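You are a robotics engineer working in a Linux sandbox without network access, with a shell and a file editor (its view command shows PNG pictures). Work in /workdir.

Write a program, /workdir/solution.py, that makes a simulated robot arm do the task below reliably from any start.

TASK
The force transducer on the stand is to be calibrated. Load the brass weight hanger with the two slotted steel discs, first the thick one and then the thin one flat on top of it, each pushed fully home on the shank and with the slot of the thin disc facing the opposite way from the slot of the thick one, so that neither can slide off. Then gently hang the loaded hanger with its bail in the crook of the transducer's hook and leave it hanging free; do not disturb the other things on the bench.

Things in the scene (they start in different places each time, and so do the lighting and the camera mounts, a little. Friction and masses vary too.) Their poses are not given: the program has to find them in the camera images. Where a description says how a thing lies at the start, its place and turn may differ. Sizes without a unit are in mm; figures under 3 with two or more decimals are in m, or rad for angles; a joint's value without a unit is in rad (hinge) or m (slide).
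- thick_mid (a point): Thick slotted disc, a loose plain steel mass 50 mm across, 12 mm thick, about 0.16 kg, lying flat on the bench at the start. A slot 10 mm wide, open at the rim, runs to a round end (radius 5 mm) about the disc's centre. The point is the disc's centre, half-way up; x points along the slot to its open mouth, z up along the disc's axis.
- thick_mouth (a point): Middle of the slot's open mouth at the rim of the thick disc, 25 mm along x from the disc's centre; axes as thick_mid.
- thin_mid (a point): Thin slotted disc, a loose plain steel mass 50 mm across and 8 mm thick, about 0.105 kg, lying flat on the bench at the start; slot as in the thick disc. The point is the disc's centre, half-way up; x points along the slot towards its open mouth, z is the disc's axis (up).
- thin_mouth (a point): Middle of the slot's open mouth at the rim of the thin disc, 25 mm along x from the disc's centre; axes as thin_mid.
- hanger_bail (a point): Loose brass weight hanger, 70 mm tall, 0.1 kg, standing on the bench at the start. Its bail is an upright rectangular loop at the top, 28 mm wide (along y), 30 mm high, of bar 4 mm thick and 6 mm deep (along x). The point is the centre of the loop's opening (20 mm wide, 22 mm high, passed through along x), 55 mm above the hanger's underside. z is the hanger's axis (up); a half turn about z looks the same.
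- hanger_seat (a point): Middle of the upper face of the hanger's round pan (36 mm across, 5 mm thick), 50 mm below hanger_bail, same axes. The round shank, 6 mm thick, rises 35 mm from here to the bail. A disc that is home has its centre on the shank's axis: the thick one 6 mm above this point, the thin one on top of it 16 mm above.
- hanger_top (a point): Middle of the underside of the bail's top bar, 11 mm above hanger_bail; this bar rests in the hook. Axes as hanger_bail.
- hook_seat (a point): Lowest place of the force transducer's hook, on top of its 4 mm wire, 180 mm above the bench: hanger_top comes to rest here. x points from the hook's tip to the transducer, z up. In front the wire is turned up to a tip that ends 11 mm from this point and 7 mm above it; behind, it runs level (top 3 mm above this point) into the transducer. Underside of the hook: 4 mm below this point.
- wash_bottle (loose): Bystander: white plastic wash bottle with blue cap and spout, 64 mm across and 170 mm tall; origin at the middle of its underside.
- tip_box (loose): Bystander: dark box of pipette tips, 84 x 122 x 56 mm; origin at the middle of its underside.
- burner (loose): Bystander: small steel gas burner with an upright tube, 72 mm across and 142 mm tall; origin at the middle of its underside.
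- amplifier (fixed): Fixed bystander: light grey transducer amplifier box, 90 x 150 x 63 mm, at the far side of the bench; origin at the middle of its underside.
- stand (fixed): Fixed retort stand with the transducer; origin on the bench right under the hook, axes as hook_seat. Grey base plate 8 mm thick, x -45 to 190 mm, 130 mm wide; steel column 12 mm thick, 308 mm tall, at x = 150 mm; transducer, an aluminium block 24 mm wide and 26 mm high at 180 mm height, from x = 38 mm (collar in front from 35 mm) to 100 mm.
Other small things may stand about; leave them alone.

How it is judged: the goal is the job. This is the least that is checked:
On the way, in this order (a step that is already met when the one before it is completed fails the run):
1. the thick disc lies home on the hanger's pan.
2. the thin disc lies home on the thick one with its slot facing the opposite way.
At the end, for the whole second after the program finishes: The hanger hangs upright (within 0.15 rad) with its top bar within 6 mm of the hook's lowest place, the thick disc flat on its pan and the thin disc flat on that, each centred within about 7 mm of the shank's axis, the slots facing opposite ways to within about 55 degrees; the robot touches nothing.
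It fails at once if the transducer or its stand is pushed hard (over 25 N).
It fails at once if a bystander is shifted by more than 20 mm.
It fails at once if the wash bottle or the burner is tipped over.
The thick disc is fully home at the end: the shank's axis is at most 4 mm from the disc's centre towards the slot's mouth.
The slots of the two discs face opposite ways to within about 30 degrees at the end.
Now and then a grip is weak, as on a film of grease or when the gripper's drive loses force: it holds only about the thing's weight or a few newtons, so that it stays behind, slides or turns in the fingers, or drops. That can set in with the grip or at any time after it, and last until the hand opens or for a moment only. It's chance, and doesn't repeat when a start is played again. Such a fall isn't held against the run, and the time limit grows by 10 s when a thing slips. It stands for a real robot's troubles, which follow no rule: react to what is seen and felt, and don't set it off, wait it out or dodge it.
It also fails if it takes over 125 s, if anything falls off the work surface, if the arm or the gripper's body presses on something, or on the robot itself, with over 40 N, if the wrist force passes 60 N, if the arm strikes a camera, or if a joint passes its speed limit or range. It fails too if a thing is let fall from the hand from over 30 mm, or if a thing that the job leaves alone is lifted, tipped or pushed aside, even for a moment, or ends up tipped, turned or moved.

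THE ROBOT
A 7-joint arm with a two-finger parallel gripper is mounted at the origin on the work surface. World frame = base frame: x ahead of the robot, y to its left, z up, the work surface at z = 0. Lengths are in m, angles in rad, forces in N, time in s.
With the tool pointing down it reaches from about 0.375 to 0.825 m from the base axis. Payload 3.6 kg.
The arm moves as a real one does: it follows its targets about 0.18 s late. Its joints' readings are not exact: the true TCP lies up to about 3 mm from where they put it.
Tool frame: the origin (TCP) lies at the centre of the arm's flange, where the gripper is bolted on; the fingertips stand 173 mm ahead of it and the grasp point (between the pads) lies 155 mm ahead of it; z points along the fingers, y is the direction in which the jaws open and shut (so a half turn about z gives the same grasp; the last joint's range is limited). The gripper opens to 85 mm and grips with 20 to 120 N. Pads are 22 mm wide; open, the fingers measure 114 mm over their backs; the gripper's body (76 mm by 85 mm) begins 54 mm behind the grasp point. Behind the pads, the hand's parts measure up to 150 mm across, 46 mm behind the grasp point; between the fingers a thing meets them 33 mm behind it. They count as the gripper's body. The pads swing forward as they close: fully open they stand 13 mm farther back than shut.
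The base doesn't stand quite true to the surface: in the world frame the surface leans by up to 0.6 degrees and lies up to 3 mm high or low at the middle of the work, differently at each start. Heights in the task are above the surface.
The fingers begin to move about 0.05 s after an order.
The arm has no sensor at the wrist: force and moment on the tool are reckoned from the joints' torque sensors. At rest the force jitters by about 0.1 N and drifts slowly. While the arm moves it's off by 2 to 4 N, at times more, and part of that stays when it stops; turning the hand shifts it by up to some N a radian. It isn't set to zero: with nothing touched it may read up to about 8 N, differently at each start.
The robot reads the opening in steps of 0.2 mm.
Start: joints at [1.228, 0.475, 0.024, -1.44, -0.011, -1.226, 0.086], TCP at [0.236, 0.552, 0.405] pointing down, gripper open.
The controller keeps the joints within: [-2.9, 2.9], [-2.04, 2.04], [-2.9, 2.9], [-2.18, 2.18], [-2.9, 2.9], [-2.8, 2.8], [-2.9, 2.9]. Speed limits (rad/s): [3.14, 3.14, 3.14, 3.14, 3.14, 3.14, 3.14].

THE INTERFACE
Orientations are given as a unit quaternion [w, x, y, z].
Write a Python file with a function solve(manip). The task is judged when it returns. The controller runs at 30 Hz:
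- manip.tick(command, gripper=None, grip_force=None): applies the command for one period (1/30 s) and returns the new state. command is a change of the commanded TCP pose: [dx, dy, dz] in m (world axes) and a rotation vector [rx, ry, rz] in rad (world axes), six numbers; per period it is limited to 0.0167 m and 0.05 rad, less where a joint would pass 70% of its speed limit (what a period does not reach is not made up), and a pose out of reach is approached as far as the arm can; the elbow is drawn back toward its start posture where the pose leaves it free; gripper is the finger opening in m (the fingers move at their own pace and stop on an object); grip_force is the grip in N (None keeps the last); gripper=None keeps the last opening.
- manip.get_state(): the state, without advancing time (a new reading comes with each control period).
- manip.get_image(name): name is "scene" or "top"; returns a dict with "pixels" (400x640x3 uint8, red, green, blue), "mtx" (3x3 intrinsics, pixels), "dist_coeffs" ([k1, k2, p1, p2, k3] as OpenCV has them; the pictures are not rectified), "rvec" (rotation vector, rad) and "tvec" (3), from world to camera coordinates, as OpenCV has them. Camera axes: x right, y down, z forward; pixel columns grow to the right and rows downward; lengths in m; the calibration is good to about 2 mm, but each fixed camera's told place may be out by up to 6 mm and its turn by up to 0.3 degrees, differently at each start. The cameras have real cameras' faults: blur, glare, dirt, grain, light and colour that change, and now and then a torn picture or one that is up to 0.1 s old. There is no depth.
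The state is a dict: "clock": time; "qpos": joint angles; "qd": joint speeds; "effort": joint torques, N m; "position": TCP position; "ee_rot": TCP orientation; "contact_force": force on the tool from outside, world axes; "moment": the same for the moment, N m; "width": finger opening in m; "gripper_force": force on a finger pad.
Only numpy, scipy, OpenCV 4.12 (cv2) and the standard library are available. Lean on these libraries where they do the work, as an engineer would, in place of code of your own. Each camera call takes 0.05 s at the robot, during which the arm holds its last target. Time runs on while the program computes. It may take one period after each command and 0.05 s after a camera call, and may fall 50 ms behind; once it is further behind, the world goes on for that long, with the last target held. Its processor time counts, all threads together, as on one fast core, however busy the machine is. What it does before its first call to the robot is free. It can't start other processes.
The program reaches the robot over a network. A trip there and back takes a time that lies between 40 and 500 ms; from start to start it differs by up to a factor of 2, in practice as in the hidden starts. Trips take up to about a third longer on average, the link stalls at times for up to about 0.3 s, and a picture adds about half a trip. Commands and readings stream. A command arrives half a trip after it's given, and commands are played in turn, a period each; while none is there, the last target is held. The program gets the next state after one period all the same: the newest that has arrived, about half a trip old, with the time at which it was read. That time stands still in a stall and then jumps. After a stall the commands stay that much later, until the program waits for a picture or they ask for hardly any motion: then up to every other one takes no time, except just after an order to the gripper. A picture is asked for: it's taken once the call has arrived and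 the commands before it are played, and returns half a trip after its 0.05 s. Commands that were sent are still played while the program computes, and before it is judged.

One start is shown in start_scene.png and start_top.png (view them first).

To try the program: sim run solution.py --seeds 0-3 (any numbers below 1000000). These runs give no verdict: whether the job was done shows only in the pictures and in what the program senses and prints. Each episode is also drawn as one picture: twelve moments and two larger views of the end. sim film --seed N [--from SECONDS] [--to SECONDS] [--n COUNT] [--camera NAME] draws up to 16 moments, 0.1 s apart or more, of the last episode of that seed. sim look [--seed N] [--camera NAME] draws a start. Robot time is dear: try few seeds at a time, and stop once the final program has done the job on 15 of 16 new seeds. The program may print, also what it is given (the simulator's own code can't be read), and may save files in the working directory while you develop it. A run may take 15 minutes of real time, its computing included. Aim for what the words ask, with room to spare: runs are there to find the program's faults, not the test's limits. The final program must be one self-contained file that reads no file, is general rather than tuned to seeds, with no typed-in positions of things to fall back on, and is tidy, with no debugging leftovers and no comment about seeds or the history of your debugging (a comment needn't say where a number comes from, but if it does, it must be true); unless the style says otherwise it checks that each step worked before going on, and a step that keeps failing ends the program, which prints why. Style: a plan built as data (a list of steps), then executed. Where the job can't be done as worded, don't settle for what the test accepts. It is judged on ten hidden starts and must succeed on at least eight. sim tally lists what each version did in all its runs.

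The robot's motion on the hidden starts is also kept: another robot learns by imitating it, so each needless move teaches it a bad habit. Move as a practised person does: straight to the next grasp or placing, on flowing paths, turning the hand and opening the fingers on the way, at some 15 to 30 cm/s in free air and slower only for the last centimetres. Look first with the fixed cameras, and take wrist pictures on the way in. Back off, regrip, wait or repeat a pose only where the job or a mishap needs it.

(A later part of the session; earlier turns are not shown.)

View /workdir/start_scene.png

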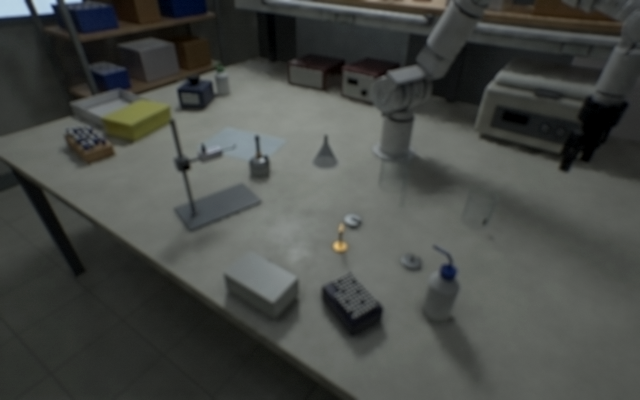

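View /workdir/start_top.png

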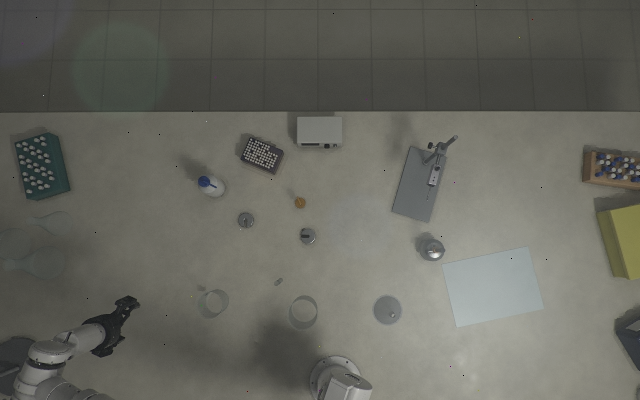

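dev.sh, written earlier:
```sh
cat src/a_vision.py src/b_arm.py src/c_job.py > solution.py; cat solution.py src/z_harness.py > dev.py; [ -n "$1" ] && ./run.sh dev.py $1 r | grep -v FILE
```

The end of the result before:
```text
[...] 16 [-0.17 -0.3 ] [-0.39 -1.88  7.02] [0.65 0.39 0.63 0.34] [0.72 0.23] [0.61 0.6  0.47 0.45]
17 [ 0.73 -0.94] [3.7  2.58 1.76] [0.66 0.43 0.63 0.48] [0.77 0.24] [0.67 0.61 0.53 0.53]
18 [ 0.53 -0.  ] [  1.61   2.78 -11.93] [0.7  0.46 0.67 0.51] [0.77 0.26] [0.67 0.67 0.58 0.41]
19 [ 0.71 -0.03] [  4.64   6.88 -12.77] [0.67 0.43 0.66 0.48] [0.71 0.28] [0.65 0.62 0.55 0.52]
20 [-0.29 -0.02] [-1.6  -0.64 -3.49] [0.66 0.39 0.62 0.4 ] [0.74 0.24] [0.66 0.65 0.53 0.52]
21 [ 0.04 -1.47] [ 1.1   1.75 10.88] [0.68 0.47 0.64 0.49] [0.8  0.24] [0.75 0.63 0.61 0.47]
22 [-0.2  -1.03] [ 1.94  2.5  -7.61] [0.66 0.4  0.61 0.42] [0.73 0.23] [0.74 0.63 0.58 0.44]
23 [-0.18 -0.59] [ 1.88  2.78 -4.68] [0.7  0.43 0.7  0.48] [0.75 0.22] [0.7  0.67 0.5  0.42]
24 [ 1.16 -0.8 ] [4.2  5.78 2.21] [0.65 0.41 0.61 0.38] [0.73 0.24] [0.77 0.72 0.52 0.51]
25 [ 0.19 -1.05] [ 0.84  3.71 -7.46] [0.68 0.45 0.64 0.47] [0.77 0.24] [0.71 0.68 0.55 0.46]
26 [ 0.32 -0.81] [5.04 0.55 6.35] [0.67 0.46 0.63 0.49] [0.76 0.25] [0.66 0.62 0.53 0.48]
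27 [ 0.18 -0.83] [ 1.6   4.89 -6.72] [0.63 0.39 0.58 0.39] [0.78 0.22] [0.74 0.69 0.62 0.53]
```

```bash
cd /workdir; python3 - <<'E'
s=open('src/a_vision.py').read()
s=s.replace('''    return fit_plate(top, max(found)[1:], (0.008, 0.005))


def fit_plate(photo, pose, reaches):
    """Snap the base plate's pose to the dark-to-light edges within each reach in turn."""
    (points, normals), pose, grey = plate_outline(), np.array(pose), photo.rgb.mean(2)
    for reach in reaches:''','''    pose, grey = np.array(max(found)[1:]), top.rgb.mean(2)
    for reach in (0.008, 0.005):''').replace("(photo.eye - p)","(top.eye - p)").replace("photo.project(p[:, None] + off","top.project(p[:, None] + off").replace("linear_light(ndimage.map_coordinates(grey, [uv[..., 1], uv[..., 0]], order=1))","ndimage.map_coordinates(grey, [uv[..., 1], uv[..., 0]], order=1)").replace("f_scale=reach / 7","f_scale=0.0007")
a=s.index("    whole, upper = top.silhouette(uv, [body])");b=s.index("def find_bottle")
s=s[:a]+'''    flat, plate = ramps(uv), blurred(top.silhouette(uv, [placed(at(PLATE, PLATE_H), pose, pose[2])]), 0.5)
    area = cv2.dilate(top.silhouette(uv, [body, wire]), np.ones((5, 5)))
    area *= 1 - cv2.dilate(top.silhouette(uv, rest), np.ones((3, 3)))

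    def draw(p):
        nested = [top.silhouette(uv - p, solids, 12) for solids in
                  ([body[1::2]], [body], [body, collar], [body, collar, wire])]
        masks = [blurred(mask, 0.4) for mask in np.diff(nested, axis=0, prepend=0)]
        bare = 1 - sum(masks)
        return masks + [masks[0] * f for f in flat[1:]] + [bare * f for f in flat + [plate]]

    return fit_layers(draw, np.log(rgb + 10), ORIGIN, 3, area)


'''+s[b:]
s=s.replace('''def linear_light''','''def brassiness(rgb):
    colour = balanced(rgb)
    return colour[..., 0] - colour[..., 2]


def linear_light''')
s=s.replace('''bare brass pan."""
    colour = balanced(plan)
    brass = blurred(colour[..., 0] - colour[..., 2], 1.2)''','''bare brass pan, or None."""
    brass = blurred(brassiness(plan), 1.2)''').replace('''    if score.max() < 0.05:
        raise Hopeless("the hanger is not to be seen standing on the bench")''','''    if score.max() < 0.07:
        return None''')
a=s.index("def fit_bail");b=s.index("    def cost(layers)")
s=s[:a]+'''def fit_bail(top, xy, floor, slot=None):
    """Place and yaw of a hanger near xy that bears a disc, and how well that fits (0 to 1).

    If the pan shows through a slot, `slot` is its direction.
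    """
    rgb, uv = top.window(at(xy, floor + BAIL_MID), 14)
    brass, flat = brassiness(rgb), ramps(uv)
    start = top.on_plane(uv[peak(blurred(brass, 2.5))], floor + BAIL_MID)
    strip = block((-SLOT_R, PAN_R), (-SLOT_R, SLOT_R), (floor + PAN_H,))

    def draw(p):
        bail = hanger_solids(at(p, floor), p[2])[2:]
        groups = [bail, bail[1:2]] + ([] if slot is None else [bail + [placed(strip, p, slot)]])
        return flat + [blurred(top.silhouette(uv, solids), 0.7) for solids in groups]

'''+s[b:]
s=s.replace('''    yaw = min(np.arange(12) * np.pi / 12, key=lambda yaw: cost(draw([*start, yaw])))
    p = fit_layers(draw, brass, [*start, yaw], [0.015, 0.015, 1.5], rounds=1)''','''    places = [start] if slot is None else [start, start - 0.004 * unit(slot)]
    p = min(([*place, k * np.pi / 12] for place in places for k in range(12)), key=lambda p: cost(draw(p)))
    p = fit_layers(draw, brass, p, [0.015, 0.015, 1.5], rounds=1)''')
open('src/a_vision.py','w').write(s)

s=open('src/c_job.py').read()
a=s.index("        pan, found = find_pan");b=s.index("        in_the_way")
s=s[:a]+'''        pan = find_pan(top, plan, grid)
        if pan is None:
            raise Hopeless("the hanger is not to be seen")
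        rings = [xy for xy in self.disc_rings(plan, grid) if length(xy - pan) > PAN_R]
        if len(rings) < 2:
            raise Hopeless("the two discs are not both to be seen")
        found = [fit_disc(top, xy, 0.01) for xy in rings[:2]]

'''+s[b:]
a=s.index("        self.stand, middle");b=s.index("\n        hidden = [cylinder(np.array(p)")
s=s[:a]+'''        self.stand = Thing(survey.mark(pose[:2]), pose[2])
        survey.saw("top", self.stand.mark, at(pose, HOOK_H), 0.25, fit_transducer(top, pose).clip(-1.5, 1.5))
'''+s[b:]
a=s.index("    def find_discs");b=s.index("    def seen_from_top")
s=s[:a]+'''    def disc_rings(self, plan, grid):
        """Places that may be discs, the likeliest first."""
        posts = np.array(self.bystanders)
        return [xy for xy, score in find_rings(plan, grid, 12)
                if score > 0.4 and np.all(length(posts[:, :2] - xy) > posts[:, 2] + 0.02)]

'''+s[b:]
s=s.replace("        self.last_sag = 0.0\n","        self.last_sag = 0.0\n        self.jolted = False\n")
s=s.replace('''    def pick_hanger(self):''','''    def square_up(self):
        """If the loaded hanger has had a fall, squeeze both discs home again along their slots."""
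        if not self.jolted:
            return
        arm, spot, opening = self.arm, self.where(self.hanger), 0.084
        yaw = min(wrist_angles(spot, self.ways[self.thick] + np.pi / 2), key=lambda a: abs(a - arm.pose[3]))
        goal = np.append(spot + [0, 0, self.footing(spot, 0) + PAN_H + THICK / 2 + finger_length(DISC_W)], yaw)
        arm.follow(route(arm.pose, goal, (arm.opening, opening), self.posts(), rise=0, drop=0.07), opening)
        arm.settle(0.0012)
        arm.grip(DISC_W)
        arm.release(SNUG_OPENING)
        self.jolted = False

    def pick_hanger(self):''')
s=s[:s.index("    def recover")]+'''    def recover(self):
        """Free the hand, move out of the top camera's way and find out where things are now."""
        arm, thing = self.arm, self.in_hand
        if arm.held_width:
            try:
                self.put_down()
            except Mishap as mishap:
                print(f"While setting it down, {mishap}.")
        trail = np.linspace(self.gripped_at[:2] if thing else arm.pose[:2], arm.pose[:2], 20)
        if thing is self.hanger:
            self.jolted = arm.held_width is None
            self.turn_hanger(tool_yaw(arm.state) - self.gripped_at[3])
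        arm.release(SNUG_OPENING if arm.held_width else max(SNUG_OPENING, arm.opening))
        self.in_hand = None
        hanger = self.where(self.hanger)[:2]
        top = self.look_past([trail[-1], arm.state["position"][:2]] + ([] if self.thin.done else [hanger]))
        if self.thin.done and self.seen_on_hook(top):
            self.hanger.done = True
            return
        plan, grid = top.plan_view(SEARCH_AREA, 0.01)
        self.refind_hanger(top, plan, grid, trail if self.thin.done else hanger[None])
        if not self.thin.done:
            self.refind_disc(top, plan, grid, trail)
        self.survey.solve()

    def look_past(self, sites):
        """Swing the arm to the left of some places and take a top picture."""
        arm, eye = self.arm, self.survey.photos["top"].eye[:2]
        sight_lines = [xy + share * (eye - xy) for xy in sites for share in (0.1, 0.35)]
        bearing = max(heading(xy) + 0.17 / length(xy) for xy in sight_lines)
        xy = max(NEAREST, length(arm.pose[:2]) - 0.1) * unit(bearing)
        goal = np.array([*xy, 0.36, arm.pose[3] + bearing - heading(arm.pose)])
        arm.follow(route(arm.pose, goal, (arm.opening, arm.opening), self.posts(), rise=0.085, drop=0))
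        arm.settle(0.02)
        return arm.picture("top", 3)

    def seen_on_hook(self, top):
        crook = self.survey.as_told("top", self.where(self.stand, HOOK_H))
        xy, _, fit = fit_bail(top, crook, crook[2] - BAIL_TOP)
        return fit > 0.6 and length(xy - crook[:2]) < 0.008

    def turn_hanger(self, angle):
        self.hanger.yaw += angle
        self.ways = {disc: way + angle for disc, way in self.ways.items()}

    def refind_hanger(self, top, plan, grid, trail):
        coarse = grid[::2, ::2]
        near = length(coarse[:, :, None] - trail[::2]).min(2) < 0.07
        spot = coarse[peak(blurred(brassiness(plan), 3)[::2, ::2] - ~near)]
        if self.thick.done:
            floor = self.footing(spot, 0)
            guess = top.on_plane(top.project(at(spot, 0.01)), floor + BAIL_MID)
            xy, yaw, fit = fit_bail(top, guess, floor, None if self.thin.done else self.ways[self.thick])
            if fit < 0.55:
                raise Hopeless("the hanger no longer stands upright with its load")
            self.hanger.mark = self.seen_from_top(xy, floor + BAIL_MID)
            self.turn_hanger(wrap(yaw - self.hanger.yaw, np.pi))
        elif length(self.arm.lost_at - self.where(self.hanger)[:2]) > DISC_R + PAN_R:
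            pan = find_pan(top, *top.plan_view(square(spot, 0.08), PLATE_H))
            if pan is None:
                raise Hopeless("the hanger no longer stands free and upright")
            self.hanger.mark = self.seen_from_top(pan, PAN_H)
        self.survey.solve()

    def refind_disc(self, top, plan, grid, trail):
        disc = self.thin if self.thick.done else self.thick
        taken = [self.where(self.hanger)] + ([] if self.thick.done else [self.where(self.thin)])
        taken = np.array([self.survey.as_told("top", point)[:2] for point in taken])
        rings = [xy for xy in self.disc_rings(plan, grid)
                 if length(trail - xy).min() < 0.12 and length(taken - xy).min() > 0.009]
        if rings:
            xy, disc.yaw = fit_disc(top, rings[0], 0.01)
            disc.mark = self.seen_from_top(xy, 0.01)
        elif length(self.arm.lost_at - self.where(self.hanger)[:2]) < DISC_R:
            disc.mark = self.survey.mark(self.arm.lost_at)
        else:
            raise Hopeless("the disc is not to be seen")
        self.survey.solve()
        if length(self.where(disc) - self.where(self.hanger)) < DISC_R:
            disc.yaw = self.ways[disc]


# ---------------------------------------------------------------- the plan

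def build_plan(job):
    """The job as stages: a title, the thing that is dealt with, and the steps (an action and its arguments)."""

    def load(disc, lift):
        return [(job.make_room, disc), (job.pick_disc, disc), (job.offer_disc, disc, lift),
                (job.slide_home, disc, lift), (job.set_down_disc, disc)]

    hang = [(job.square_up,), (job.pick_hanger,), (job.offer_hanger,), (job.hook_on,), (job.let_go,),
            (job.check_hanging,)]
    return [("Loading the thick disc", job.thick, [(job.choose_way,)] + load(job.thick, 0.006)),
            ("Loading the thin disc", job.thin, load(job.thin, 0.004)),
            ("Hanging the hanger", job.hanger, hang)]


def run_stage(job, title, thing, steps):
    for attempt in range(1, ATTEMPTS + 1):
        try:
            for action, *arguments in steps:
                action(*arguments)
        except Mishap as mishap:
            print(f"{title}, attempt {attempt}: {mishap}.")
            job.recover()
        if thing.done:
            return
    raise Hopeless(f"{title.lower()} failed {ATTEMPTS} times")


def solve(manip):
    job = Job(manip)
    try:
        job.look()
        for stage in build_plan(job):
            run_stage(job, *stage)
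    except Hopeless as reason:
        print(f"Stopped: {reason}.")
    else:
        print("The loaded hanger hangs on the hook.")
'''
s=s.replace('''        arm.move_by([0, 0, min(0, rest + margin - arm.pose[2]), 0], firm=False)
        z = arm.touch_down(rest - margin - 0.001, 0.004, 4, 0.0007)
        if z is None:
            raise Mishap("nothing bears the disc where its seat should be")
        if abs(z - rest) < margin:
            self.survey.touched(arm.pose[:2], self.survey.bench(arm.pose) + z - rest, 0.0012)
''','''        try:
            arm.move_by([0, 0, min(0, rest + margin - arm.pose[2]), 0], firm=False)
            z = arm.touch_down(rest - margin - 0.001, 0.004, 4, 0.0007)
        except Mishap:
            print("The disc slipped the last millimetres on to its seat.")
        else:
            if z is None and arm.state["gripper_force"] > GRIP_FORCE / 2:
                raise Mishap("nothing bears the disc where its seat should be")
            if z is not None and abs(z - rest) < margin:
                self.survey.touched(arm.pose[:2], self.survey.bench(arm.pose) + z - rest, 0.0012)
''')
s=s.replace("wrist_angles(spot, heading(hanger - spot))","wrist_angles(spot, inward)").replace("        hanger = self.where(self.hanger)\n        if self.against","        hanger = self.where(self.hanger)\n        inward = disc.yaw if length(hanger - spot) < DISC_R else heading(hanger - spot)\n        if self.against").replace("unit(disc.yaw + np.pi)","unit(inward + np.pi)")
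open('src/c_job.py','w').write(s)
s=open('src/b_arm.py').read()
s=s.replace('''        tool = Rotation.from_quat(np.roll(self.state["ee_rot"], -1))
        self.pose = np.append(START, heading(tool.apply([1, 0, 0])))
''','''        self.pose = np.append(START, tool_yaw(self.state))
''').replace('class Arm:','''def tool_yaw(state):
    return heading(Rotation.from_quat(np.roll(state["ee_rot"], -1)).apply([1, 0, 0]))


class Arm:''').replace('''        self.held_width = None

    def tick''','''        self.held_width = None
        self.lost_at = self.pose[:2]  # where the hand last parted with a thing

    def tick''').replace('''            self.held_width = None
            raise''','''            self.held_width, self.lost_at = None, self.state["position"][:2]
            raise''').replace('''    def release(self, opening):
''','''    def release(self, opening):
        if self.held_width:
            self.lost_at = self.pose[:2]
''').replace('lost_at','parted_at')
open('src/b_arm.py','w').write(s)
s=open('src/c_job.py').read().replace('lost_at','parted_at');open('src/c_job.py','w').write(s)
s=open('src/a_vision.py').read()
a=s.index("    def saw(self");b=s.index("    def saw_hand")
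s=s[:a]+'''    def saw(self, camera, mark, point, spread, offset=0.0):
        """The spot above a mark at the point's height is seen `offset` pixels from the point's told image."""
        pixel = self.photos[camera].project(point) + offset
        self.terms.append(lambda x: (self.pixel(camera, self.point(mark, point[2], x), x) - pixel) / spread)

'''+s[b:]
open('src/a_vision.py','w').write(s)
s=open('src/z_harness.py').read()
s=s.replace("_solve=solve\n",'''_solve=solve
def spy(f,name,fmt):
    def g(*a,**k):
        r=f(*a,**k);NOTES.append(name+' '+fmt(r,a));return r
    return g
NOTES=[]
spot_shank=spy(spot_shank,'shank',lambda r,a:'%.2f %.1f'%(r[0],r[1]*1e3))
spot_load=spy(spot_load,'load',lambda r,a:'%.0f %.2f'%(r[0]*1e3,r[1]))
fit_bail=spy(fit_bail,'bail',lambda r,a:'%.2f'%r[2])
Survey.touched=spy(Survey.touched,'t',lambda r,a:'%.1f'%(1e3*(a[2]-a[0].bench(a[1]))))
Job.hook_on=spy(Job.hook_on,'hook',lambda r,a:'%.1f w%.1f'%(1e3*(a[0].arm.pose[2]-a[0].hang_pose(0,.114)[2]),a[0].arm.state['width']*1e3))
Job.take_disc=spy(Job.take_disc,'take',lambda r,a:'')
''').replace("a.picture('top');a.picture('scene')","""top=a.picture('top');a.picture('scene');j=s.job
            c=j.survey.as_told('top',j.where(j.stand,.18));b,by,q=fit_bail(top,c,c[2]-BAIL_TOP);NOTES.append('FINAL %s %.0f'%((1e3*placed(at(b-c[:2],0),ORIGIN,-j.stand.yaw)[:2]).round(1),np.degrees(wrap(by-j.stand.yaw,np.pi))))""").replace("    finally: pickle","    finally: print(' | '.join(NOTES));pickle").replace("heading(a.pose)+.35","heading(a.pose)+.45")
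open('src/z_harness.py','w').write(s)
E
sed -i 's/grep -v FILE/grep -v -e FILE -e drawn -e printed: | sed "s,peaks (.*),,"/' dev.sh; bash dev.sh 3,4,8,9,10,11,13,16; python3 show.py 3 4 8 9 10 11 13 16
```

View /workdir/pics/a.png

```text
seed 3: ran (59.28 s, 0.88 s of it while the program computed)
  : {'wrist_N': 18.79, 'joint_speed': 0.31}
    Hanging the hanger, attempt 1: the fingers closed to 20.3 mm, not 28 mm.
    The loaded hanger hangs on the hook.
    END 54.3083
    t 0.1 | take  | shank 0.36 1.5 | t -2.1 | t 0.3 | take  | shank 0.74 -2.0 | t -0.5 | bail 0.33 | bail 0.84 | load -2 0.88 | hook 1.1 w27.1 | load -3 0.86 | bail 0.91 | FINAL [-1.4 -0.3] 1
seed 4: ran (55.0 s, 0.78 s of it while the program computed)
  : {'wrist_N': 26.64, 'joint_speed': 0.43}
    Hanging the hanger, attempt 1: the hanger is not seen on the hook.
    The loaded hanger hangs on the hook.
    END 50.475
    t 3.7 | take  | shank 0.91 1.0 | t 0.8 | t -0.2 | take  | shank 0.48 1.0 | t 0.9 | load 2 0.89 | hook 1.2 w26.9 | load 25 0.41 | bail 0.92 | bail 0.93 | FINAL [-1.2  0.8] 5
seed 8: ran (71.46 s, 1.22 s of it while the program computed)
  : {'wrist_N': 18.27, 'joint_speed': 0.34}
    Hanging the hanger, attempt 1: the grip went weak.
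    While setting it down, it slipped out of the fingers.
    Hanging the hanger, attempt 2: the fingers closed to 45.4 mm, not 50 mm.
    Hanging the hanger, attempt 3: the fingers closed to 45.4 mm, not 50 mm.
    Hanging the hanger, attempt 4: the fingers closed to 45.4 mm, not 50 mm.
    Stopped: hanging the hanger failed 4 times.
    END 66.575
    t 1.9 | take  | shank 0.33 0.5 | t -0.7 | t 0.7 | take  | shank 0.59 0.5 | t -0.7 | bail 0.13 | bail 0.73 | bail 0.12 | bail 0.74 | bail 0.15 | bail 0.72 | bail 0.08 | bail 0.70 | bail 0.09 | FINAL [-12.2 -37.6] -90
seed 9: ran (51.33 s, 0.74 s of it while the program computed)
  : {'wrist_N': 29.01, 'joint_speed': 0.36}
    The loaded hanger hangs on the hook.
    END 46.1667
    t 0.0 | take  | shank 0.45 -0.5 | t -0.6 | t 1.4 | take  | shank 0.56 -0.5 | t 1.0 | load 1 0.98 | hook -0.4 w27.1 | load 2 0.98 | bail 0.75 | FINAL [-1.4 -0.7] 6
seed 10: ran (61.7 s, 0.72 s of it while the program computed)
  : {'wrist_N': 28.7, 'joint_speed': 0.42}
    The loaded hanger hangs on the hook.
    END 56.3333
    t 5.1 | take  | shank 0.82 -1.5 | t -1.5 | t -0.1 | take  | t -0.3 | take  | shank 0.68 0.5 | t -0.6 | load -2 0.92 | hook 1.8 w27.1 | load -2 0.96 | bail 0.87 | FINAL [-0.9 -3.7] 1
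seed 11: ran (51.43 s, 0.8 s of it while the program computed)
  : {'wrist_N': 20.92, 'joint_speed': 0.43}
    The loaded hanger hangs on the hook.
    END 46.5333
    t -3.0 | take  | shank 0.73 -2.5 | t -0.1 | t 1.0 | take  | shank 0.68 -1.0 | t -1.5 | load 0 0.97 | hook 1.6 w26.9 | load -1 0.96 | bail 0.88 | FINAL [0.3 0.4] -2
seed 13: ran (54.23 s, 0.75 s of it while the program computed)
  : {'wrist_N': 26.49, 'joint_speed': 0.34}
    The loaded hanger hangs on the hook.
    END 49.1333
    t 2.2 | take  | shank 0.39 -0.5 | t -0.2 | t 0.5 | take  | shank 0.74 0.5 | t -2.2 | load 0 0.95 | hook 0.7 w27.1 | load -1 0.97 | bail 0.79 | FINAL [-1.2 -0.4] 2
seed 16: ran (63.88 s, 0.82 s of it while the program computed)
  : {'wrist_N': 31.85, 'joint_speed': 0.47}
    The loaded hanger hangs on the hook.
    END 59.0417
    t 4.3 | take  | t 0.2 | take  | shank 1.07 -2.0 | t -0.3 | t -0.4 | take  | shank 0.76 1.5 | t 1.2 | load 0 0.97 | hook 0.8 w27.1 | load 0 0.98 | bail 0.92 | FINAL [-0.6  0.6] -2
8 run
Traceback (most recent call last):
  File "/workdir/show.py", line 9, in <module>
    if c=='top' and n: p=info['hanger']
                         ~~~~^^^^^^^^^^
TypeError: 'NoneType' object is not subscriptable
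```

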